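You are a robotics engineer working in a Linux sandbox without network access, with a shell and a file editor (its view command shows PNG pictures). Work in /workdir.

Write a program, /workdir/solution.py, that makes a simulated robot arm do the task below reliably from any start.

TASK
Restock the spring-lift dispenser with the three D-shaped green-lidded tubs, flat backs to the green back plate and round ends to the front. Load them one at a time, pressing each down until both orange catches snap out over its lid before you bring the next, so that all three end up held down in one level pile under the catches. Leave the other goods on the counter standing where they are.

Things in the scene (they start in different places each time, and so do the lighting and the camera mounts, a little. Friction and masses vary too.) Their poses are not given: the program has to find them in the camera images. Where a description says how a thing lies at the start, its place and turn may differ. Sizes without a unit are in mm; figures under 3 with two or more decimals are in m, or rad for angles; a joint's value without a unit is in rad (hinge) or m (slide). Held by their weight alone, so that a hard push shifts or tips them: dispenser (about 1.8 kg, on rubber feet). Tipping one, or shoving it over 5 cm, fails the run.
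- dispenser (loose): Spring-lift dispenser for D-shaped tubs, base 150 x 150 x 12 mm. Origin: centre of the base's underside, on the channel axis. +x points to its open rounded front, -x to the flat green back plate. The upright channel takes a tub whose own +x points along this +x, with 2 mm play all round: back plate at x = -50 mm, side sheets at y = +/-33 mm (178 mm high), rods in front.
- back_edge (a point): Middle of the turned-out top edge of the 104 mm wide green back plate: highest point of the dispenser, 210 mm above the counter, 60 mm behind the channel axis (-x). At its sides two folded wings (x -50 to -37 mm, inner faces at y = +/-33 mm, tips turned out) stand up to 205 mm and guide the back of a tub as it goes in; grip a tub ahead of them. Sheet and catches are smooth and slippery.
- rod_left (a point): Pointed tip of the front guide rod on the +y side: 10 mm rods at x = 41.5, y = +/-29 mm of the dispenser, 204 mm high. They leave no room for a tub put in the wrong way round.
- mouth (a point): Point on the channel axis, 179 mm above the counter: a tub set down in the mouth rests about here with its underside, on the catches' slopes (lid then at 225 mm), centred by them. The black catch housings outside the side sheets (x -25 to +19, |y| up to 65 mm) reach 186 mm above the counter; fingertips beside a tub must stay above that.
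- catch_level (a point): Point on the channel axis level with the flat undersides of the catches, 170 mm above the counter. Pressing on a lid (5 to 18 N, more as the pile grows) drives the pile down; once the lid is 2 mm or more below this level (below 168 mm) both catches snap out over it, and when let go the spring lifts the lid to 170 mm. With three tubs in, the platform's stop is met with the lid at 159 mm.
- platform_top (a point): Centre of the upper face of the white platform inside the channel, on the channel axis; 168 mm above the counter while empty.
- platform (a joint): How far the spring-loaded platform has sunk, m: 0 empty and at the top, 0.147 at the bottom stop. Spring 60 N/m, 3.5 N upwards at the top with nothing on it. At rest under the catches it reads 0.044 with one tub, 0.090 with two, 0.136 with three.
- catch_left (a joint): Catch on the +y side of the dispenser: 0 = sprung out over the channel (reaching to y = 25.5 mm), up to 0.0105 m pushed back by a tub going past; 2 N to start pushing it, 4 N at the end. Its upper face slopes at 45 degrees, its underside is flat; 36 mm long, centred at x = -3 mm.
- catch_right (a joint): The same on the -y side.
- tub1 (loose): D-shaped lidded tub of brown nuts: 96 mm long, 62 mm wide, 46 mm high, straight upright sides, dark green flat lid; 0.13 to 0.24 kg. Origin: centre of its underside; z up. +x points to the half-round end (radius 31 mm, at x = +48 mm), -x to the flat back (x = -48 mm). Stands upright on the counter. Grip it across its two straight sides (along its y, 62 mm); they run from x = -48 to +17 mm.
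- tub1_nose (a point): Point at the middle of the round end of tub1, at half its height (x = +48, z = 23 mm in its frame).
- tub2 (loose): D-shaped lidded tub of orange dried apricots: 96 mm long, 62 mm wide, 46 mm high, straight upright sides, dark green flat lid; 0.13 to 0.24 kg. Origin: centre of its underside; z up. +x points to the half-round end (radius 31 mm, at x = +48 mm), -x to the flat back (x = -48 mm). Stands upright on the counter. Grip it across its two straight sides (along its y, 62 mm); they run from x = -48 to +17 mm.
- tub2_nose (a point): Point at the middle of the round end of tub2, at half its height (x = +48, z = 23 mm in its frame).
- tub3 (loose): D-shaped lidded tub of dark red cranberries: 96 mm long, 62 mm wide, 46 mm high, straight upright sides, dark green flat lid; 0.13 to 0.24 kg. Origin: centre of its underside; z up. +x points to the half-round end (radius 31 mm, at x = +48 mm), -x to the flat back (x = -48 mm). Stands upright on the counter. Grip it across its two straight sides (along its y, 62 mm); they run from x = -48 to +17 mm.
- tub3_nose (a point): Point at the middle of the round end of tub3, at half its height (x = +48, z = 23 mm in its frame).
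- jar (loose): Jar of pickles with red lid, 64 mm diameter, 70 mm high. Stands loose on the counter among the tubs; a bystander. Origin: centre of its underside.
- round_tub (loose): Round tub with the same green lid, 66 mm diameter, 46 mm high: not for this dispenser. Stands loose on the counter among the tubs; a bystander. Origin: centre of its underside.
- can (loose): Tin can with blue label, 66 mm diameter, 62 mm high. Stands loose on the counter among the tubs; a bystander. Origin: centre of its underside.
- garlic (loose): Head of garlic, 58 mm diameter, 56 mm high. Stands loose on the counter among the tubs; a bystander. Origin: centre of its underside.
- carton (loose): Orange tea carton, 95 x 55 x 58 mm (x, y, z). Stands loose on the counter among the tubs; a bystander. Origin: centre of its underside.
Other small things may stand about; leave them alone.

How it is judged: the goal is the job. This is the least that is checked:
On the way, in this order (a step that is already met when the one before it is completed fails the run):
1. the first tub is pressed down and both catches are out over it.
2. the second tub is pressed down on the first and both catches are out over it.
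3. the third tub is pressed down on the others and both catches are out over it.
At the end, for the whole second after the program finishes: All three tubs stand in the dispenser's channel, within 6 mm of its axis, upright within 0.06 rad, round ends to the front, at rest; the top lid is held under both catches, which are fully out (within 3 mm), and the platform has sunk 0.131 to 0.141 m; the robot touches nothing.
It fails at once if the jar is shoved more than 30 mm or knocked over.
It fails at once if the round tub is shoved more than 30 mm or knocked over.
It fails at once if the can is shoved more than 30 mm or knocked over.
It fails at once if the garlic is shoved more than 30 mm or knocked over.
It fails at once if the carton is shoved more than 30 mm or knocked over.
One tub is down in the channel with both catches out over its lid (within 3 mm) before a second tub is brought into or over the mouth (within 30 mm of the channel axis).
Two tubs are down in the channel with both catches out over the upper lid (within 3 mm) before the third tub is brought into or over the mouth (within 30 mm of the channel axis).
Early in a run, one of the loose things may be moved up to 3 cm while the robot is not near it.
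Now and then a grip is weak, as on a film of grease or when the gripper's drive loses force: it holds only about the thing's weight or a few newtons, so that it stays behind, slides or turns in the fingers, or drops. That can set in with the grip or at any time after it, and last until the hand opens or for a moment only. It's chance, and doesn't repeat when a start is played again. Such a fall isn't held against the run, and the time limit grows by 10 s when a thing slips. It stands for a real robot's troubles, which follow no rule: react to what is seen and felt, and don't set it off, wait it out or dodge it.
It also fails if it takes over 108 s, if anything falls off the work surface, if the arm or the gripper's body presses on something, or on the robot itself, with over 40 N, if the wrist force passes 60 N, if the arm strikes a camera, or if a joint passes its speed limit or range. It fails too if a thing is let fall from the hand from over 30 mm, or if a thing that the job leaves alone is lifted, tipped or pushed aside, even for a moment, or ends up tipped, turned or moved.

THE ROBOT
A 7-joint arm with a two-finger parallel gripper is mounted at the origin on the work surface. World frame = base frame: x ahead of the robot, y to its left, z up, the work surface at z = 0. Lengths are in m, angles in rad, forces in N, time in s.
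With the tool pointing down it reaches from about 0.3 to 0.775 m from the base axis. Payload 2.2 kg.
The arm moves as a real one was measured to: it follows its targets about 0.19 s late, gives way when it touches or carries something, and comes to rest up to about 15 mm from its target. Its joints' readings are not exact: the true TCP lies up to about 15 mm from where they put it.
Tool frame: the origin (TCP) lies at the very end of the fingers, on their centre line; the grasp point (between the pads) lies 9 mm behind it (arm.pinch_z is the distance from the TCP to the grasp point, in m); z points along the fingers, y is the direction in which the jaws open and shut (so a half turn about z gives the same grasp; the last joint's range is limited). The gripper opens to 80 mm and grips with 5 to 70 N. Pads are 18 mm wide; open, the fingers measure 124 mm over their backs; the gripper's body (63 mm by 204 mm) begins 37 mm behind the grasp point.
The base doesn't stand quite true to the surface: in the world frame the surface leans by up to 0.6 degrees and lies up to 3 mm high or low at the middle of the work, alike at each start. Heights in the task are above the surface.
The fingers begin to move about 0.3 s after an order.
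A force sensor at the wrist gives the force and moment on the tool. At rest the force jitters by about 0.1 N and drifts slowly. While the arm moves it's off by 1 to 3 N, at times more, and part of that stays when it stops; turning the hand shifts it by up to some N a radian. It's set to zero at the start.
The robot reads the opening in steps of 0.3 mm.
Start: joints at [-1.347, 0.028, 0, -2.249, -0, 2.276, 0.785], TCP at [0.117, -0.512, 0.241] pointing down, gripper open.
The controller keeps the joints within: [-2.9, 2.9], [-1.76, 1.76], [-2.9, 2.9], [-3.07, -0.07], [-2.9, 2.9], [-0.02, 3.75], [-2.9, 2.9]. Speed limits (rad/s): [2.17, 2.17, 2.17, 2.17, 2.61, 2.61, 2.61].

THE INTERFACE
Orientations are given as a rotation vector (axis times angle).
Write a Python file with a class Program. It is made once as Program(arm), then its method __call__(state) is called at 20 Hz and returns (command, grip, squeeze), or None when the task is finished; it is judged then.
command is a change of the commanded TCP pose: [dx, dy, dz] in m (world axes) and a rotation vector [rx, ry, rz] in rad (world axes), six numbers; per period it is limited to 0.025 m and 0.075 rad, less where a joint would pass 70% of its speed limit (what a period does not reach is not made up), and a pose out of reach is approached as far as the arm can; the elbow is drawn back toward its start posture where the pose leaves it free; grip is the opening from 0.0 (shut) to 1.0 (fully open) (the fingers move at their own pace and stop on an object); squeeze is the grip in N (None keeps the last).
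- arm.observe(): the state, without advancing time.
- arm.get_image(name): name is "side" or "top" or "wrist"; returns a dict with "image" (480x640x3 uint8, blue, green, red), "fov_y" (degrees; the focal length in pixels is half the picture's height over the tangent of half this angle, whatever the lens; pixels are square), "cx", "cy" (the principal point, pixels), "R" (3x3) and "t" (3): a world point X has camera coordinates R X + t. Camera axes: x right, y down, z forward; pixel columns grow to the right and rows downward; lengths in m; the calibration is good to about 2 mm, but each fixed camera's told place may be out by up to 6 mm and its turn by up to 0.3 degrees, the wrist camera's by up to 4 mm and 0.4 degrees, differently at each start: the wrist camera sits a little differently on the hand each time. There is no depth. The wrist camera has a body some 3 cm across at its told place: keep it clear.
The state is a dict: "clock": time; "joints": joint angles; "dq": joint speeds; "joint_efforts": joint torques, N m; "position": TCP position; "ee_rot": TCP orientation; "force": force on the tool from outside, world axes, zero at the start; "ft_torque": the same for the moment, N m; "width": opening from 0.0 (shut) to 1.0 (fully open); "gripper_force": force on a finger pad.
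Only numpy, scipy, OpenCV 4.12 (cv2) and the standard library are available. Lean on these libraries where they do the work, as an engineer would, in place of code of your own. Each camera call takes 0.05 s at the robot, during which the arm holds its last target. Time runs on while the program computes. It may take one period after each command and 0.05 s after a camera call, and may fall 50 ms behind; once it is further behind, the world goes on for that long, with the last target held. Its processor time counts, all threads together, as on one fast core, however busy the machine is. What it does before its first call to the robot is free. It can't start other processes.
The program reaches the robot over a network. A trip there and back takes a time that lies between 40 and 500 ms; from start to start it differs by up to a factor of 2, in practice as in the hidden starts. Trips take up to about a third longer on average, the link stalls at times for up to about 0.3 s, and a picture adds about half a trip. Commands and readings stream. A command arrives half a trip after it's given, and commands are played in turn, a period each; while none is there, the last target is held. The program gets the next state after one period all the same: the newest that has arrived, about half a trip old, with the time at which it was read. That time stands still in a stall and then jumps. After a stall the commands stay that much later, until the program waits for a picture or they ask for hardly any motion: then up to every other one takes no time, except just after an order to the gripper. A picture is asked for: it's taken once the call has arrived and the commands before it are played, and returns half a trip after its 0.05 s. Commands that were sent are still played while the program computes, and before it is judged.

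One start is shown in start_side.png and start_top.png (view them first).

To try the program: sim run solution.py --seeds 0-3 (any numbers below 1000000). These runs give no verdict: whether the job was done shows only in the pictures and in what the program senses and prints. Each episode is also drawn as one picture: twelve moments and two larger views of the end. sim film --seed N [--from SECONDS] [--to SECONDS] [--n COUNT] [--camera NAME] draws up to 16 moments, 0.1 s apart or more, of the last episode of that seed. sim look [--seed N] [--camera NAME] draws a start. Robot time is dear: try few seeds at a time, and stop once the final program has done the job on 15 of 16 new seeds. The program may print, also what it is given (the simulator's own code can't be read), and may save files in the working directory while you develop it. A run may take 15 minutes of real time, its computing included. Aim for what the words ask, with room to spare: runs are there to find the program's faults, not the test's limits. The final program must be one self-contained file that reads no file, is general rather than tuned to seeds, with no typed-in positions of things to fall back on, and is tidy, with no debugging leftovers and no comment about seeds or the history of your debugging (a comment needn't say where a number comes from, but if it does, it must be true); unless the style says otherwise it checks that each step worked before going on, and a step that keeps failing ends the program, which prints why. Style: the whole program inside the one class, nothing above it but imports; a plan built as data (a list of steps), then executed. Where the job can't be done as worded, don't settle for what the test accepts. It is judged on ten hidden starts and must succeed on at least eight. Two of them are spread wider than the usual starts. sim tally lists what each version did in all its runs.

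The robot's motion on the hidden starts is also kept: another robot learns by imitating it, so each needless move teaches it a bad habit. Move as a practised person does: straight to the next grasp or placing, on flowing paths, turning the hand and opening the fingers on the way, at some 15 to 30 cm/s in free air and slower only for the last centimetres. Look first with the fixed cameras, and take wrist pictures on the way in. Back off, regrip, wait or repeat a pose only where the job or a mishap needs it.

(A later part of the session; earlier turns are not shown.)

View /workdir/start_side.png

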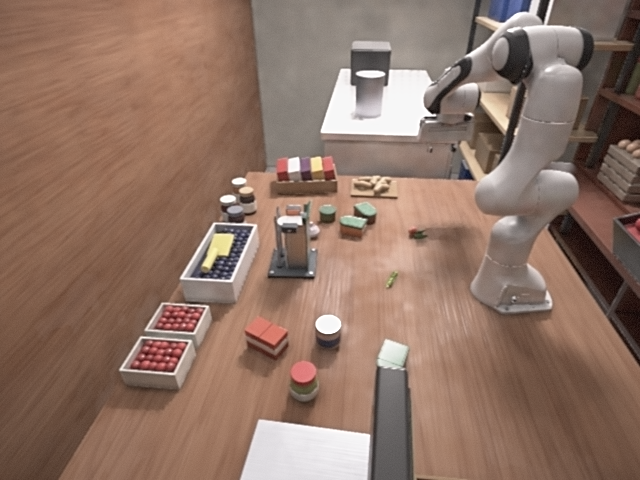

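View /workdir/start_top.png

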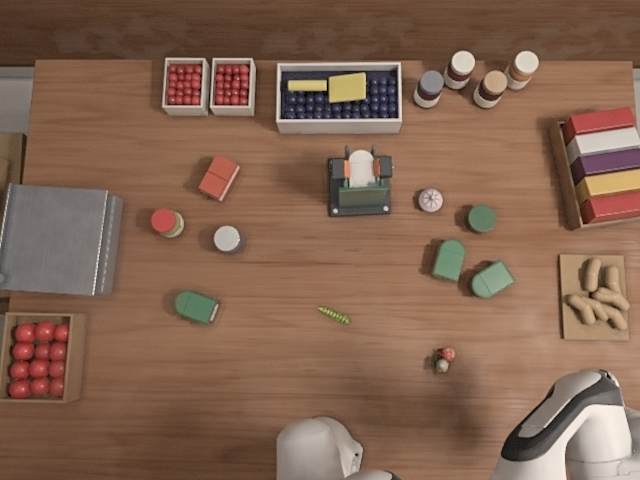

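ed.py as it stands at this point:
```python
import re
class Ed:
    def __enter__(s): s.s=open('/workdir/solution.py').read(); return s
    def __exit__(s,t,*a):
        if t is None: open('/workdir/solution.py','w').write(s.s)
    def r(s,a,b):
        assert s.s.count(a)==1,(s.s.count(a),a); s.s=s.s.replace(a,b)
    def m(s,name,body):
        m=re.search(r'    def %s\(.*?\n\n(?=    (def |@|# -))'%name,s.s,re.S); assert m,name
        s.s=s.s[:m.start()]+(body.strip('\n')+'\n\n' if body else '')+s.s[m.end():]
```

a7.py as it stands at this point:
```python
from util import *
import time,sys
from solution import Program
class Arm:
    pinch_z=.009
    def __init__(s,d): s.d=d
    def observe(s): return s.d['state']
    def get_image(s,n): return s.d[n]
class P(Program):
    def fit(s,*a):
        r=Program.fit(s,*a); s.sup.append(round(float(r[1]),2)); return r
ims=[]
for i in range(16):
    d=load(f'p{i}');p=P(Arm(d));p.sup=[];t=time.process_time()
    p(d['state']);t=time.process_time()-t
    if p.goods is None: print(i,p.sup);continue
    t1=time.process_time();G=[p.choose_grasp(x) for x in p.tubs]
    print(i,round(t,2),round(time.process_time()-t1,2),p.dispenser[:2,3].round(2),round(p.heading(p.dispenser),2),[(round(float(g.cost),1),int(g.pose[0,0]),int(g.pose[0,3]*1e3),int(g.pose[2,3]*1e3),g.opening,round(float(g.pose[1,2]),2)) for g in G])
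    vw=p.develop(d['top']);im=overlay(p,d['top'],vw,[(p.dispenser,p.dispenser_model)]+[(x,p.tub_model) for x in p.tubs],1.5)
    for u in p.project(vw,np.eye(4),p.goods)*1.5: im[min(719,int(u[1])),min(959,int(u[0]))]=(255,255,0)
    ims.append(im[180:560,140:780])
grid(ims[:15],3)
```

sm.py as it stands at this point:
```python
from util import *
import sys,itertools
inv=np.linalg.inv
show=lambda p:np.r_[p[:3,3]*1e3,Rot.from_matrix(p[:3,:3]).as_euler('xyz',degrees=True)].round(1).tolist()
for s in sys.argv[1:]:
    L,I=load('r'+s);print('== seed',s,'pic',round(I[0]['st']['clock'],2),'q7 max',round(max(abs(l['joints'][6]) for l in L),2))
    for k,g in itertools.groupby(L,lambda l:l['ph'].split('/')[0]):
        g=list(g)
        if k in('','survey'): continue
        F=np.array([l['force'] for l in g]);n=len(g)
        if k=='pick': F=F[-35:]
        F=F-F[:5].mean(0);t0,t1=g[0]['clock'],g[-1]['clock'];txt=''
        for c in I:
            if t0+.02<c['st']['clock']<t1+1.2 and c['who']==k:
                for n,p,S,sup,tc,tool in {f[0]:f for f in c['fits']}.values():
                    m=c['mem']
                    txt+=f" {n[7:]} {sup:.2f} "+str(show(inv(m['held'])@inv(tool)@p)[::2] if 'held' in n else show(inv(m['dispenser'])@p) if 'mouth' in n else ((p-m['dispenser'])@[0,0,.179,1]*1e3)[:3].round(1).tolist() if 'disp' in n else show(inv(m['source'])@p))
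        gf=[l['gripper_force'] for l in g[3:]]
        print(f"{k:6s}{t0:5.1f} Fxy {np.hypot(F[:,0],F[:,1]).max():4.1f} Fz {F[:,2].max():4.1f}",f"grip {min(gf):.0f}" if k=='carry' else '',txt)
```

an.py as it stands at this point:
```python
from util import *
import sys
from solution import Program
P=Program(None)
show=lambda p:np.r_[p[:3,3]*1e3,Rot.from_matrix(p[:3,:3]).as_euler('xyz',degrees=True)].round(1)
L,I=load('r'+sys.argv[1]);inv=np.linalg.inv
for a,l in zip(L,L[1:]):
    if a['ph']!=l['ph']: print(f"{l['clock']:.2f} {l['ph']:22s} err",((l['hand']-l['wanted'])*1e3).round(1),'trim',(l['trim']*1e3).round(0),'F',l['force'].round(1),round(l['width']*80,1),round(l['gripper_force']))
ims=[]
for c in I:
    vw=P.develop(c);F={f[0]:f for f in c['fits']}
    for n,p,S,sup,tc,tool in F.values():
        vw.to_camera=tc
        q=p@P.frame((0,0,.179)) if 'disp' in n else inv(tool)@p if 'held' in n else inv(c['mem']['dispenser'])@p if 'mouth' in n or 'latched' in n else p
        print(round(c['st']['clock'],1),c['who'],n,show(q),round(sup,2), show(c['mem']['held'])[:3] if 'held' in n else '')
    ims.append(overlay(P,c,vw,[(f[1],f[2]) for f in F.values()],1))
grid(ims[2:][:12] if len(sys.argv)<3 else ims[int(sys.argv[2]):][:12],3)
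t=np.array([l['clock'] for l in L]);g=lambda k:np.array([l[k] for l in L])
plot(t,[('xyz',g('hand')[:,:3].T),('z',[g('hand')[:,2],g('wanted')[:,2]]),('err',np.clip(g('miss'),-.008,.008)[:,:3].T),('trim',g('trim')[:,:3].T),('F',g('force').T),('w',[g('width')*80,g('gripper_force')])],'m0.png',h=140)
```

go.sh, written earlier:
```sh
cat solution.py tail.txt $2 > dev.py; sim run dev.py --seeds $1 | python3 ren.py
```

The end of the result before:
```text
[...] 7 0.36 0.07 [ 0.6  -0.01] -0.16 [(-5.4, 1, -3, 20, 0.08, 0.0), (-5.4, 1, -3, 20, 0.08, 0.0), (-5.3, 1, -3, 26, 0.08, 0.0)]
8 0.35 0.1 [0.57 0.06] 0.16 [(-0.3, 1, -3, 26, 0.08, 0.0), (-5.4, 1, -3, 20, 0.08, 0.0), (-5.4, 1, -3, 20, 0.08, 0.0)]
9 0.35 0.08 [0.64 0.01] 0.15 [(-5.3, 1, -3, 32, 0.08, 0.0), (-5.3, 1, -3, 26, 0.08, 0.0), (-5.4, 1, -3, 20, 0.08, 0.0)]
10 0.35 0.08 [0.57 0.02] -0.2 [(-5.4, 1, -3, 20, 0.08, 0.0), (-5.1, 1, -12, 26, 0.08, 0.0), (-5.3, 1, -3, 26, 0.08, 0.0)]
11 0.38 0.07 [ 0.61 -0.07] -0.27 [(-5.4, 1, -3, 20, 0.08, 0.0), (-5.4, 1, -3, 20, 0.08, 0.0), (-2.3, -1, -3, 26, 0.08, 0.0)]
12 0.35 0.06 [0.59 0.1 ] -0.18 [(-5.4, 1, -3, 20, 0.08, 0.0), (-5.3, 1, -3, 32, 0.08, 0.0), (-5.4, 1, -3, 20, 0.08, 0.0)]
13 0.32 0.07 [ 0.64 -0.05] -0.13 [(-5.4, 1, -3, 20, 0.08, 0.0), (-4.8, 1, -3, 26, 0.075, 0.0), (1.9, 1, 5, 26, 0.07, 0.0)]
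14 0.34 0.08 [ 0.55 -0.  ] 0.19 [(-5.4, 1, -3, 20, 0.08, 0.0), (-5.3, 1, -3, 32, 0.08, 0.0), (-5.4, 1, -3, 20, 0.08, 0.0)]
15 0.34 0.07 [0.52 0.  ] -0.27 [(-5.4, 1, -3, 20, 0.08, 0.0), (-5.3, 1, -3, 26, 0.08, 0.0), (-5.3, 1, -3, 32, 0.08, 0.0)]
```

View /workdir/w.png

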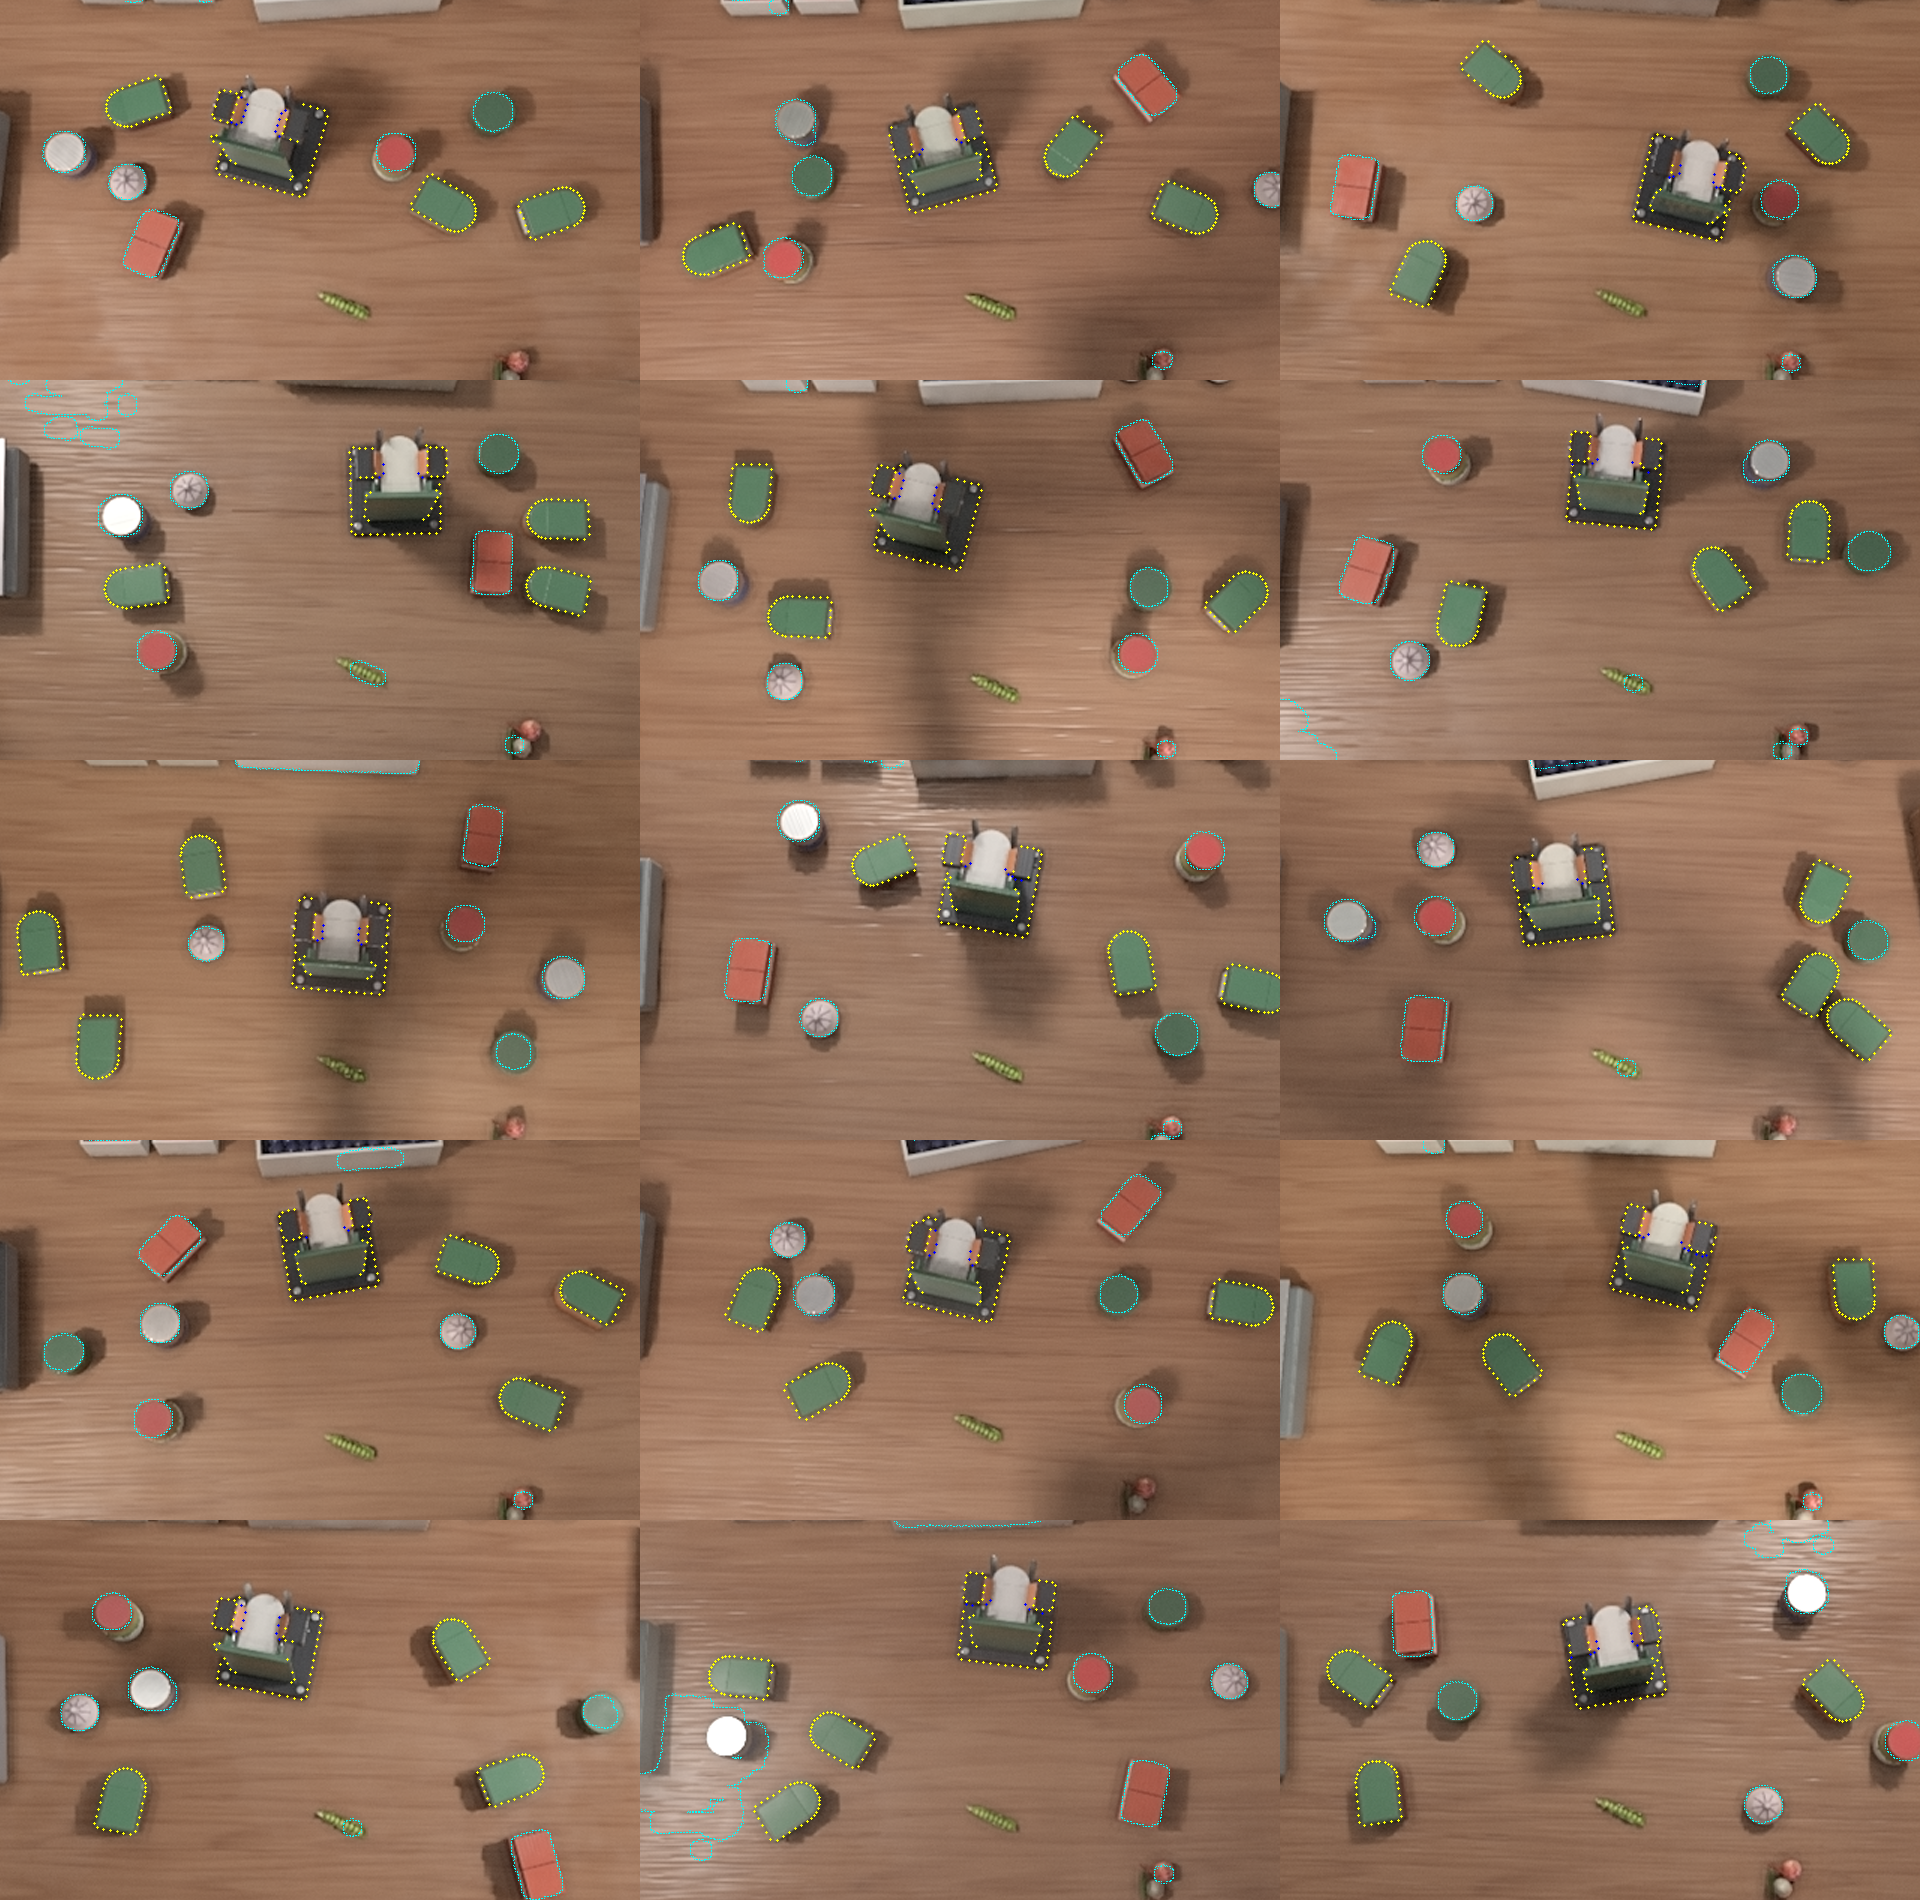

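```bash
cd /workdir; python3 - <<'E'
from ed import Ed
with Ed() as e:
    e.r('''            beside = np.hypot(*np.maximum(np.abs(offset[:, :2]) - half, 0).T)
''','''            outside = np.abs(offset[:, :2]) - half
            beside = np.hypot(*np.maximum(outside, 0).T) + np.minimum(outside.max(axis=1), 0)
''')
    e.r('np.abs(view.redness - 0.02) < 0.06','np.abs(view.redness - 0.012) < 0.053')
E
OMP_NUM_THREADS=1 python3 a7.py | egrep '^(6|8|10|13) '; sh go.sh 6,8,3,10; python3 sm.py 6 8 3 10; sim tally | tail -2
```

```text
6 0.7 0.09 [ 0.5  -0.02] -0.07 [(-5.4, 1, -3, 20, 0.08, 0.0), (2.5, 1, -20, 20, 0.078, 0.15), (-5.4, 1, -3, 20, 0.08, 0.0)]
8 0.35 0.14 [0.57 0.06] 0.16 [(0.4, 1, 5, 26, 0.07, 0.0), (-5.4, 1, -3, 20, 0.08, 0.0), (-5.4, 1, -3, 20, 0.08, 0.0)]
10 0.38 0.13 [0.57 0.02] -0.2 [(-5.4, 1, -3, 20, 0.08, 0.0), (-5.1, 1, -12, 26, 0.08, 0.0), (-5.3, 1, -3, 26, 0.08, 0.0)]
13 0.38 0.1 [ 0.64 -0.05] -0.13 [(-5.4, 1, -3, 20, 0.08, 0.0), (-5.3, 1, -3, 26, 0.08, 0.0), (-2.3, 1, -20, 26, 0.07, 0.0)]
seed 6: ran (53.23 s, 1.94 s of it while the program computed)
  peaks (forces smoothed over 0.04 s; joint_speed as a share of its limit): {'wrist_N': 13.72, 'joint_speed': 0.34}
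  printed:
    All three tubs are held under the catches.
seed 8: ran (49.97 s, 1.33 s of it while the program computed)
  peaks (forces smoothed over 0.04 s; joint_speed as a share of its limit): {'wrist_N': 13.73, 'joint_speed': 0.57}
  printed:
    All three tubs are held under the catches.
seed 3: ran (45.23 s, 1.37 s of it while the program computed)
  peaks (forces smoothed over 0.04 s; joint_speed as a share of its limit): {'wrist_N': 13.96, 'joint_speed': 0.61}
  printed:
    All three tubs are held under the catches.
seed 10: ran (45.68 s, 1.59 s of it while the program computed)
  peaks (forces smoothed over 0.04 s; joint_speed as a share of its limit): {'wrist_N': 16.06, 'joint_speed': 0.54}
  printed:
    All three tubs are held under the catches.
seed 3 drawn, picture: /workdir/pics/film_29_3.png
seed 6 drawn, picture: /workdir/pics/film_29_6.png
seed 8 drawn, picture: /workdir/pics/film_29_8.png
seed 10 drawn, picture: /workdir/pics/film_29_10.png
4 run
== seed 6 pic 0.17 q7 max 1.57
pick    0.9 Fxy  0.6 Fz  0.7   tub 0.84 [8.4, -8.7, 2.9, -0.6, -0.4, -0.7]
carry   7.8 Fxy  2.6 Fz  0.2 grip 40  held_tub 0.84 [-1.1, 1.9, -0.1] dispenser 0.79 [4.6, -8.6, 7.3]
seat   10.4 Fxy  1.3 Fz  2.5   tub_in_mouth 0.68 [-0.0, -0.7, 176.4, -1.9, 0.2, 0.7]
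press  14.1 Fxy  1.9 Fz  8.2   dispenser 0.86 [-0.1, -0.0, 0.1]
pick   17.5 Fxy  0.6 Fz  0.5   tub 0.84 [-8.8, -1.5, 2.5, 0.4, -0.2, 4.0]
carry  23.8 Fxy  2.3 Fz  0.9 grip 40  held_tub 0.79 [4.0, -1.5, 1.6] dispenser 0.86 [-0.1, -0.1, -0.0]
seat   27.9 Fxy  1.0 Fz  1.9   tub_in_mouth 0.57 [-1.8, 0.5, 176.8, 0.5, -0.8, -0.1]
press  31.1 Fxy  2.4 Fz 11.6   dispenser 0.80 [0.0, 0.5, -0.2]
pick   34.4 Fxy  2.6 Fz  5.1   tub 0.84 [-8.2, -11.4, 1.2, -0.2, -0.8, -3.2] tub 0.86 [0.4, 2.6, 2.3, 0.2, -1.0, 0.3]
carry  41.6 Fxy  4.9 Fz  0.6 grip 38  held_tub 0.43 [-3.0, 0.8, 3.4] dispenser 0.90 [0.0, -0.2, 0.1]
seat   44.7 Fxy  2.6 Fz  5.3   tub_in_mouth 0.46 [-0.5, -0.8, 177.3, -2.9, -0.5, 0.1]
press  48.3 Fxy  1.8 Fz 13.8   dispenser 0.78 [-0.1, 0.2, -0.2]
== seed 8 pic 0.24 q7 max 2.51
pick    0.8 Fxy  0.9 Fz  0.7   tub 0.85 [11.3, -11.5, 4.7, -0.3, 0.1, 2.5]
carry   6.3 Fxy  2.5 Fz  1.1 grip 40  held_tub 0.60 [2.8, 1.1, -0.7] dispenser 0.82 [5.9, -5.5, 8.1]
seat    9.4 Fxy  1.2 Fz  2.5   tub_in_mouth 0.61 [1.8, 2.1, 178.7, 1.2, -2.4, -0.4]
press  13.5 Fxy  2.1 Fz  8.1   dispenser 0.82 [0.3, 0.1, 1.1]
pick   16.9 Fxy  0.6 Fz  1.1   tub 0.95 [0.0, 4.3, 6.4, 0.5, 0.7, -1.5]
carry  22.8 Fxy  2.8 Fz  0.3 grip 40  held_tub 0.84 [0.7, -0.7, -0.4] dispenser 0.85 [-1.1, -0.6, -1.1]
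seat   26.5 Fxy  1.1 Fz  4.1   tub_in_mouth 0.75 [-0.3, 1.4, 177.3, -0.3, -0.4, -0.2]
press  30.0 Fxy  3.2 Fz 10.9   dispenser 0.76 [1.0, 0.8, 1.1]
pick   33.5 Fxy  0.9 Fz  0.6   tub 0.92 [2.8, -2.0, 5.0, -0.4, -0.5, -2.7]
carry  38.5 Fxy  3.4 Fz  1.0 grip 40  held_tub 0.72 [-0.2, 0.5, 0.0] dispenser 0.83 [-0.7, -0.5, -1.4]
seat   41.5 Fxy  1.3 Fz  2.5   tub_in_mouth 0.64 [1.2, 0.7, 178.6, -0.9, -2.8, -0.5]
press  44.9 Fxy  1.9 Fz 11.2   dispenser 0.81 [0.7, 0.5, 1.3]
== seed 3 pic 0.16 q7 max 1.34
pick    0.7 Fxy  0.8 Fz  0.4   tub 0.78 [-4.3, 0.2, 4.4, -0.6, 0.1, 0.7]
carry   6.2 Fxy  2.4 Fz  0.7 grip 40  held_tub 0.83 [1.3, 0.8, 1.1] dispenser 0.88 [0.1, -6.5, 8.8]
seat    8.8 Fxy  1.4 Fz  2.2   tub_in_mouth 0.72 [0.6, 0.4, 177.7, -1.1, -0.7, 0.3]
press  12.0 Fxy  2.7 Fz 10.0   dispenser 0.87 [0.2, 0.5, -0.1]
pick   15.4 Fxy  0.8 Fz  0.5   tub 0.87 [-4.4, 2.5, 7.1, -0.0, 0.9, 1.8]
carry  20.1 Fxy  1.7 Fz  0.3 grip 40  held_tub 0.88 [1.7, -1.4, 0.9] dispenser 0.84 [-0.3, -0.7, 0.0]
seat   22.8 Fxy  1.3 Fz  2.3   tub_in_mouth 0.76 [0.6, 0.6, 177.8, -1.3, -0.1, 0.6]
press  26.1 Fxy  2.9 Fz 11.3   dispenser 0.88 [0.2, 0.7, -0.0]
pick   29.5 Fxy  1.3 Fz  0.4   tub 0.99 [-0.6, -8.5, 2.2, -0.5, -0.3, 0.5]
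carry  34.3 Fxy  2.4 Fz  0.6 grip 40  held_tub 0.83 [2.9, 0.8, 1.2] dispenser 0.88 [-0.6, -0.7, 0.2]
seat   37.2 Fxy  1.2 Fz  2.4   tub_in_mouth 0.74 [0.3, 0.7, 177.6, -1.4, -0.0, 0.4]
press  40.3 Fxy  2.5 Fz 11.8   dispenser 0.85 [0.5, 0.7, -0.1]
== seed 10 pic 0.17 q7 max 2.52
pick    0.8 Fxy  0.8 Fz  0.9   tub 0.84 [15.4, -0.4, 6.0, 0.3, -0.3, 1.6]
carry   5.7 Fxy  2.5 Fz  1.2 grip 40  held_tub 0.75 [-2.5, 0.6, -0.3] dispenser 0.74 [4.9, -10.8, 8.9]
seat    9.0 Fxy  1.3 Fz  2.2   tub_in_mouth 0.50 [-0.2, 0.8, 176.6, 0.6, -1.4, 0.6]
press  12.4 Fxy  2.7 Fz 13.0   dispenser 0.75 [-0.3, 0.4, -0.8]
pick   15.9 Fxy  0.6 Fz  0.4   tub 0.75 [5.9, 3.4, -0.7, 0.4, -0.1, -2.2]
carry  20.4 Fxy  2.7 Fz  1.9 grip 40  held_tub 0.86 [-0.5, 2.3, -0.2] dispenser 0.79 [0.4, -0.5, 0.4]
seat   22.9 Fxy  1.0 Fz  2.3   tub_in_mouth 0.74 [-0.8, 0.0, 176.0, -0.4, 1.1, 0.2]
press  26.2 Fxy  2.7 Fz 12.7   dispenser 0.74 [-0.4, 0.4, -0.4]
pick   29.8 Fxy  0.7 Fz  0.9   tub 0.83 [10.5, -2.9, 2.4, -0.5, -0.6, 6.3]
carry  34.7 Fxy  2.7 Fz  1.0 grip 40  held_tub 0.77 [-1.6, 2.1, -0.2] dispenser 0.85 [0.7, -0.6, 0.5]
seat   37.4 Fxy  1.1 Fz  2.2   tub_in_mouth 0.58 [0.2, 1.1, 177.7, 0.4, -1.0, -0.4]
press  40.8 Fxy  2.7 Fz 14.4   dispenser 0.78 [-0.6, 0.7, -0.5]
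version 7, dev.py: 4 runs, on seeds 3,6,8,10; peak wrist force 16 N, highest fall 1 mm, largest shift of a thing to be left alone 0 mm
The program as it stands hasn't run.
```

```bash
cd /workdir; python3 an.py 6 10 | awk '$1>38 && $1<49' | cut -c1-190; python3 - <<'E'
from ed import Ed
with Ed() as e:
    e.r('''        spans = np.maximum(np.linalg.norm(legs[:, :3], axis=1) / [speed for _, speed in waypoints],
                           np.linalg.norm(legs[:, 3:], axis=1) / self.TURN_RATE)
''','''        wrist_turns = legs[:, 5] - np.diff(np.arctan2(hands[:, 1], hands[:, 0]))
        spans = np.max([np.linalg.norm(legs[:, :3], axis=1) / [speed for _, speed in waypoints],
                        np.linalg.norm(legs[:, 3:], axis=1) / self.TURN_RATE,
                        np.abs(wrist_turns) / self.WRIST_RATE], axis=0)
''')
    e.r('FAST, TURN_RATE = 0.28, 1.15','FAST, TURN_RATE, WRIST_RATE = 0.28, 1.35, 1.55')
E
sh go.sh 100-107 | grep -v 'drawn\|printed'; python3 sm.py 10{0..7} | cut -c1-125; sim tally | tail -2
```

View /workdir/w.png

```text
39.26 pick/settle/wait       err [-1.  -2.4 11.7 -4.3 -1.2  3.3] trim [-1.  2.  1. -1. -2. -5.] F [-1.5  0.1  0.4] 77.9 0
39.57 pick/grip/wait         err [-1.  -2.3  0.3 -5.   0.1 -1.1] trim [-1.  3.  1.  1. -1. -6.] F [-1.3 -0.3 -0. ] 77.9 0
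41.56 carry/glide            err [ 0.6  0.6  1.4  1.6 -1.6 -0. ] trim [-2.  2. -3.  0.  4.  2.] F [-3.3 -1.9  5.5] 63.6 39
44.74 seat/glide             err [ 4.  -4.  -1.9  2.7  2.6 -3.6] trim [-0.  0.  0. -0. -0. -0.] F [-1.1 -0.6 -2. ] 63.6 38
45.91 seat/glide/wait        err [-4.9  0.3 14.3 -0.  -1.4  2.3] trim [-1.  1.  1. -1. -0. -2.] F [-0.8 -0.1 -2.4] 63.6 38
46.06 seat/glide             err [-2.9 -0.1  8.6 -2.9  1.2  1.8] trim [-1.  1.  1. -1. -1. -2.] F [-1.1  0.3 -2.4] 63.6 38
46.76 seat/wait              err [ 2.1  4.  11.9 -0.5 -7.5  0.6] trim [-0.  0.  1.  2. -1. -2.] F [-0.5  1.3 -0.9] 63.6 38
46.96 seat/release/wait      err [ 1.1  4.2  2.7  0.6 -3.3  0.8] trim [-0.  0.  1.  2. -1. -2.] F [-0.7  2.  -1.9] 63.6 38
47.46 seat/glide             err [ 0.8  3.9  1.3  1.7 -2.7 -0.3] trim [-0.  0. -0.  2. -1. -2.] F [-0.7  0.4 -0.3] 66.4 0
48.01 seat                   err [-12.5  -1.  -28.8  -1.5 -21.3  -4.4] trim [-1.  0. -1.  1. -0. -0.] F [-1.5 -0.6 -0.6] 73.9 0
48.32 press/wait             err [ 2.4 -1.2 -0.4 -3.7 -4.7 -0.8] trim [-1.  0. -1.  1.  0. -0.] F [-0.9  0.   0.4] 73.9 0
48.67 press/glide            err [ 2.5 -1.2  0.3 -3.8 -3.9  0. ] trim [-2.  0. -1.  2.  1. -0.] F [-1.2  0.4 -0. ] 55.8 0
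38.2 pick locate_tub [492.8 445.1   3.5  -0.   -1.9   8.9] 0.86 
44.7 carry locate_held_tub [ 18.   -1.2  19.2 179.9  -3.4  -0.1] 0.43 [21. -0. 20.]
44.7 carry locate_dispenser [506.5 -29.7 186.3  -1.2  -1.   -3.6] 0.9 
48.3 seat locate_tub_in_mouth [ -0.5  -0.8 177.3  -2.9  -0.5   0.1] 0.46 
seed 100: ran (47.03 s, 1.62 s of it while the program computed)
  peaks (forces smoothed over 0.04 s; joint_speed as a share of its limit): {'wrist_N': 15.32, 'joint_speed': 0.45}
    All three tubs are held under the catches.
seed 101: ran (55.4 s, 1.74 s of it while the program computed)
  peaks (forces smoothed over 0.04 s; joint_speed as a share of its limit): {'wrist_N': 15.5, 'joint_speed': 0.46}
    All three tubs are held under the catches.
seed 102: ran (4.66 s, 0.97 s of it while the program computed)
  peaks (forces smoothed over 0.04 s; joint_speed as a share of its limit): {'wrist_N': 0.06, 'joint_speed': 0.0}
    Could not survey the counter: the three tubs are not all in sight. Trying again.
    Could not survey the counter: the three tubs are not all in sight. Trying again.
    Could not survey the counter: the three tubs are not all in sight. Trying again.
    Giving up, cannot survey the counter: the three tubs are not all in sight.
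seed 103: ran (47.75 s, 1.42 s of it while the program computed)
  peaks (forces smoothed over 0.04 s; joint_speed as a share of its limit): {'wrist_N': 17.64, 'joint_speed': 0.58}
    All three tubs are held under the catches.
seed 104: ran (45.58 s, 1.31 s of it while the program computed)
  peaks (forces smoothed over 0.04 s; joint_speed as a share of its limit): {'wrist_N': 16.45, 'joint_speed': 0.29}
    All three tubs are held under the catches.
seed 105: ran (52.33 s, 1.27 s of it while the program computed)
  peaks (forces smoothed over 0.04 s; joint_speed as a share of its limit): {'wrist_N': 15.17, 'joint_speed': 0.41}
    All three tubs are held under the catches.
seed 106: ran (51.27 s, 1.41 s of it while the program computed)
  peaks (forces smoothed over 0.04 s; joint_speed as a share of its limit): {'wrist_N': 16.9, 'joint_speed': 0.44}
    All three tubs are held under the catches.
seed 107: ran (41.12 s, 1.28 s of it while the program computed)
  peaks (forces smoothed over 0.04 s; joint_speed as a share of its limit): {'wrist_N': 16.0, 'joint_speed': 0.45}
    Could not seat tub 2: something is in the way. Trying again.
    Could not seat tub 2: something is in the way. Trying again.
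    Could not seat tub 2: something is in the way. Trying again.
    Giving up, cannot seat tub 2: something is in the way.
8 run
== seed 100 pic 0.19 q7 max 2.78
pick    0.8 Fxy  0.8 Fz  0.9   tub 0.78 [-0.9, 2.0, 2.2, 0.0, -0.8, -1.7]
carry   5.4 Fxy  2.5 Fz  0.9 grip 40  held_tub 0.70 [-2.0, 1.9, 0.6] dispenser 0.70 [6.7, -4.3, 8.8]
seat    8.0 Fxy  1.3 Fz  2.2   tub_in_mouth 0.48 [0.7, 0.7, 178.4, 1.2, -2.1, 0.0]
press  11.6 Fxy  3.3 Fz 14.3   dispenser 0.74 [-1.1, 0.4, 1.3]
pick   15.0 Fxy  0.8 Fz  0.5   tub 0.86 [-1.5, -10.3, 4.2, -0.2, -0.2, 4.1]
carry  20.1 Fxy  2.6 Fz  0.8 grip 40  held_tub 0.75 [2.1, -0.9, 1.0] dispenser 0.78 [-0.1, -1.4, -0.7]
seat   23.2 Fxy  1.4 Fz  2.3   tub_in_mouth 0.53 [-0.4, 1.5, 177.9, 1.1, -2.0, 0.6]
press  26.7 Fxy  1.6 Fz 11.5   dispenser 0.68 [0.2, 1.5, 1.0]
pick   30.2 Fxy  0.9 Fz  0.7   tub 0.88 [-14.2, -8.0, -0.1, 0.1, -0.0, 2.6]
carry  35.2 Fxy  1.8 Fz  0.9 grip 40  held_tub 0.90 [-0.5, 2.3, -1.1] dispenser 0.75 [0.2, -1.6, -1.0]
seat   38.2 Fxy  1.0 Fz  2.5   tub_in_mouth 0.65 [0.1, 2.1, 178.6, 0.7, 1.9, -1.2]
press  41.9 Fxy  3.9 Fz 17.7   dispenser 0.72 [-0.3, 1.6, 0.9]
== seed 101 pic 0.24 q7 max 2.51
pick    0.9 Fxy  0.7 Fz  0.3   tub 0.87 [-11.3, -3.4, 4.0, -0.2, -0.3, -3.0]
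carry   6.2 Fxy  2.5 Fz  0.6 grip 14  held_tub 0.55 [4.0, -0.7, 0.1] dispenser 0.67 [-21.2, -28.1, 10.8]
seat    9.4 Fxy  0.9 Fz  1.9   tub_in_mouth 0.61 [-0.2, 1.3, 175.9, 0.2, -1.0, -0.1]
press  12.9 Fxy  3.1 Fz 16.5   dispenser 0.80 [-0.7, 0.1, -1.3]
pick   16.4 Fxy  0.9 Fz  0.5   tub 0.87 [9.3, 8.2, 6.8, -0.0, -0.2, -3.0]
carry  21.4 Fxy  2.2 Fz  0.9 grip 13  held_tub 0.78 [-0.3, -3.0, -0.8] dispenser 0.82 [0.5, -2.0, -1.1]
seat   24.9 Fxy  1.4 Fz  1.9   tub_in_mouth 0.87 [-2.1, 2.3, 178.1, -0.4, 0.6, 0.4]
press  28.7 Fxy  2.3 Fz 14.5   dispenser 0.71 [-0.4, 2.4, 0.5]
pick   32.5 Fxy  1.1 Fz  1.5   tub 0.93 [3.5, -11.3, 5.7, -0.5, -0.2, 2.6] tub 0.96 [0.5, 0.5, 0.2, -0.7, -0.5, 0.2]
carry  42.9 Fxy  3.0 Fz  0.6 grip 39  held_tub 0.44 [-3.3, -7.0, 0.5] dispenser 0.87 [-0.9, -0.6, 0.0]
seat   45.3 Fxy  4.3 Fz  6.0   tub_in_mouth 0.66 [0.8, 3.5, 178.9, 0.1, -1.8, 0.4]
press  50.1 Fxy  2.2 Fz 13.4   dispenser 0.81 [0.8, 0.8, 0.6]
== seed 102 pic 0.21 q7 max 0.79
== seed 103 pic 0.19 q7 max 2.42
pick    0.8 Fxy  0.7 Fz  0.4   tub 0.85 [17.5, 9.1, 2.9, 0.3, -0.0, -1.1]
carry   5.7 Fxy  3.0 Fz  0.8 grip 40  held_tub 0.70 [-2.4, 0.3, -0.4] dispenser 0.78 [4.6, -17.6, 6.7]
seat    8.5 Fxy  0.9 Fz  2.2   tub_in_mouth 0.63 [0.5, 0.7, 177.5, 0.1, -2.8, -0.9]
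press  12.0 Fxy  2.5 Fz 11.3   dispenser 0.78 [0.1, 0.5, -0.5]
pick   15.4 Fxy  1.0 Fz  0.8   tub 0.88 [11.9, -22.8, 0.9, 0.0, 0.9, 0.9]
carry  20.6 Fxy  2.9 Fz  0.9 grip 40  held_tub 0.74 [-1.7, 2.7, 0.2] dispenser 0.84 [-0.2, -0.9, -0.5]
seat   23.4 Fxy  1.0 Fz  2.1   tub_in_mouth 0.57 [-0.2, 3.8, 180.3, 3.2, -1.4, 0.0]
press  26.9 Fxy  4.0 Fz 20.8   dispenser 0.78 [0.3, 1.0, 0.5]
pick   30.3 Fxy  1.0 Fz  0.9   tub 0.96 [15.9, 17.7, 3.3, 0.2, -1.0, 2.1]
carry  35.5 Fxy  2.3 Fz  0.6 grip 40  held_tub 0.85 [1.2, 1.2, 0.1] dispenser 0.69 [1.6, -2.0, 0.4]
seat   38.7 Fxy  1.9 Fz  5.9   tub_in_mouth 0.91 [-1.5, 2.1, 176.5, -1.3, 0.4, 0.0]
press  42.5 Fxy  2.8 Fz 14.8   dispenser 0.76 [-0.4, 2.1, -0.6]
== seed 104 pic 0.21 q7 max 1.8
pick    0.8 Fxy  0.9 Fz  1.0   tub 0.86 [12.8, -1.9, 2.9, -0.1, -0.4, -0.9]
carry   5.1 Fxy  2.3 Fz  2.0 grip 40  held_tub 0.80 [-1.8, 0.5, -0.6] dispenser 0.81 [12.6, -11.4, 9.7]
seat    8.3 Fxy  1.1 Fz  2.3   tub_in_mouth 0.63 [-0.2, 0.5, 175.8, 0.3, -1.6, 0.3]
press  11.8 Fxy  2.6 Fz 11.8   dispenser 0.82 [-0.5, -0.3, -1.5]
pick   15.2 Fxy  0.9 Fz  0.4   tub 0.87 [14.3, 5.3, 6.3, 0.2, -0.4, 2.3]
carry  20.1 Fxy  2.6 Fz  1.1 grip 40  held_tub 0.80 [-1.3, 0.5, -0.7] dispenser 0.80 [0.3, -0.7, 1.1]
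seat   23.0 Fxy  0.9 Fz  2.3   tub_in_mouth 0.66 [0.8, 1.8, 176.2, 0.6, -0.2, 0.5]
press  26.5 Fxy  3.1 Fz 16.7   dispenser 0.82 [-0.4, 0.7, -1.2]
pick   29.9 Fxy  4.0 Fz  0.5   tub 0.88 [17.7, -25.3, 3.2, 0.0, -0.8, 5.3]
carry  34.5 Fxy  3.6 Fz  1.7 grip 40  held_tub 0.77 [-0.7, 0.3, -0.0] dispenser 0.84 [0.0, -0.9, 0.4]
seat   36.9 Fxy  1.0 Fz  2.0   tub_in_mouth 0.79 [0.3, 1.1, 176.8, -0.7, 0.8, 0.8]
press  40.4 Fxy  3.5 Fz 18.0   dispenser 0.83 [-0.2, 0.6, -0.5]
== seed 105 pic 0.23 q7 max 2.61
pick    0.9 Fxy  0.9 Fz  0.3   tub 0.97 [18.9, 3.0, 4.9, 0.2, 0.1, 3.6]
carry   5.5 Fxy  2.4 Fz  1.9 grip 40  held_tub 0.90 [-2.2, -0.3, -1.4] dispenser 0.88 [-2.4, -16.3, 9.2]
seat    8.3 Fxy  1.2 Fz  2.2   tub_in_mouth 0.78 [0.1, 0.7, 177.3, 0.5, 0.5, -0.0]
press  12.1 Fxy  4.2 Fz 11.6   dispenser 0.84 [-0.3, 0.4, 0.6]
pick   15.6 Fxy  0.9 Fz  0.8   tub 0.83 [7.5, 11.9, 2.4, 0.3, 0.1, 3.7]
carry  22.2 Fxy  2.2 Fz  1.0 grip 40  held_tub 0.76 [1.8, 2.1, 0.0] dispenser 0.82 [-1.0, -0.4, -0.5]
seat   26.7 Fxy  1.2 Fz  1.6   tub_in_mouth 0.72 [0.5, 1.3, 177.5, 1.7, 0.4, -0.3]
press  30.3 Fxy  2.5 Fz 17.0   dispenser 0.84 [0.9, 0.5, 0.6]
pick   33.9 Fxy  0.7 Fz  1.0   tub 0.97 [2.0, -25.4, 0.3, -0.0, -0.2, -3.6]
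carry  39.7 Fxy  3.6 Fz  1.2 grip 40  held_tub 0.94 [-3.6, 1.3, -0.5] dispenser 0.86 [-0.5, -0.2, -0.9]
seat   43.0 Fxy  1.1 Fz  3.5   tub_in_mouth 0.80 [1.0, 0.1, 178.1, -0.0, -0.3, 0.2]
press  47.1 Fxy  3.4 Fz 12.4   dispenser 0.79 [0.7, 0.2, 0.9]
== seed 106 pic 0.25 q7 max 1.74
pick    0.8 Fxy  2.4 Fz  1.2   tub 0.93 [-6.5, -1.6, 6.8, 0.3, -0.0, -4.2]
carry   6.5 Fxy  3.0 Fz  0.5 grip 40  held_tub 0.93 [1.6, 0.6, 1.2] dispenser 0.87 [5.4, -6.4, 8.6]
seat    9.6 Fxy  1.0 Fz  2.5   tub_in_mouth 0.75 [-0.2, 0.8, 178.1, -0.3, -2.3, -0.2]
press  13.5 Fxy  1.7 Fz 14.0   dispenser 0.77 [-0.4, 0.6, -0.4]
pick   16.9 Fxy  0.8 Fz  0.3   tub 0.93 [-7.5, -1.1, 1.9, 0.3, -0.5, 1.3]
carry  22.9 Fxy  1.8 Fz  0.7 grip 40  held_tub 0.84 [3.8, 0.8, 1.7] dispenser 0.84 [0.0, -0.6, 0.5]
seat   26.7 Fxy  1.5 Fz  3.5   tub_in_mouth 0.67 [-0.3, 1.2, 177.9, 0.9, -2.4, -0.4]
press  30.4 Fxy  2.9 Fz 17.2   dispenser 0.76 [-0.3, 0.6, -0.6]
pick   34.0 Fxy  0.6 Fz  1.8   tub 0.92 [9.2, 1.3, 5.9, -0.3, -0.5, 0.0]
carry  39.2 Fxy  2.5 Fz  0.5 grip 40  held_tub 0.84 [-1.2, -1.1, -1.1] dispenser 0.79 [0.3, -0.2, 0.9]
seat   41.8 Fxy  1.3 Fz  1.6   tub_in_mouth 0.72 [0.6, 0.7, 177.5, 1.2, -2.4, -1.6]
press  46.2 Fxy  3.0 Fz 16.0   dispenser 0.77 [-0.3, 0.2, -1.0]
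== seed 107 pic 0.23 q7 max 2.73
pick    0.9 Fxy  1.1 Fz  0.3   tub 0.79 [18.4, -11.3, 1.3, 0.4, -0.1, -3.5]
carry   7.6 Fxy  2.2 Fz  0.7 grip 40  held_tub 0.67 [-3.4, 2.6, -0.0] dispenser 0.89 [3.6, -4.4, 7.7]
seat   10.6 Fxy  1.4 Fz  1.8   tub_in_mouth 0.48 [0.2, 0.7, 176.4, 0.4, -0.0, 0.6]
press  14.1 Fxy  3.8 Fz 16.3   dispenser 0.82 [0.4, 0.9, 0.3]
pick   17.6 Fxy  0.8 Fz  0.7   tub 0.84 [3.4, 4.0, 7.0, 0.1, 0.1, 4.0]
carry  22.3 Fxy  2.6 Fz  0.6 grip 40  held_tub 0.86 [-0.6, -0.5, -0.4] dispenser 0.85 [-0.3, -3.6, -0.0]
seat   26.0 Fxy  1.2 Fz  6.0  
take_back 27.8 Fxy  2.5 Fz  3.4  
carry  28.8 Fxy  1.3 Fz  0.6 grip 40  held_tub 0.95 [-1.0, 0.2, 1.7] dispenser 0.78 [-0.2, 0.3, 0.4]
seat   29.8 Fxy  1.3 Fz  4.2  
take_back 31.6 Fxy  2.3 Fz  3.2  
carry  32.5 Fxy  1.3 Fz  0.6 grip 40  held_tub 0.95 [-0.6, -0.0, 1.0] dispenser 0.81 [0.0, 0.3, 0.2]
seat   33.6 Fxy  1.4 Fz  3.7  
take_back 35.3 Fxy  2.2 Fz  3.7  
carry  36.3 Fxy  1.7 Fz  0.7 grip 40  held_tub 0.96 [-0.5, 0.0, 0.8] dispenser 0.79 [-0.0, 0.1, 0.1]
seat   37.3 Fxy  1.2 Fz  2.1  
ease_off 39.1 Fxy  2.2 Fz  3.2  
version 8, dev.py: 8 runs, on seeds 100-107; peak wrist force 18 N, highest fall 1 mm, largest shift of a thing to be left alone 0 mm
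The program as it stands hasn't run.
```

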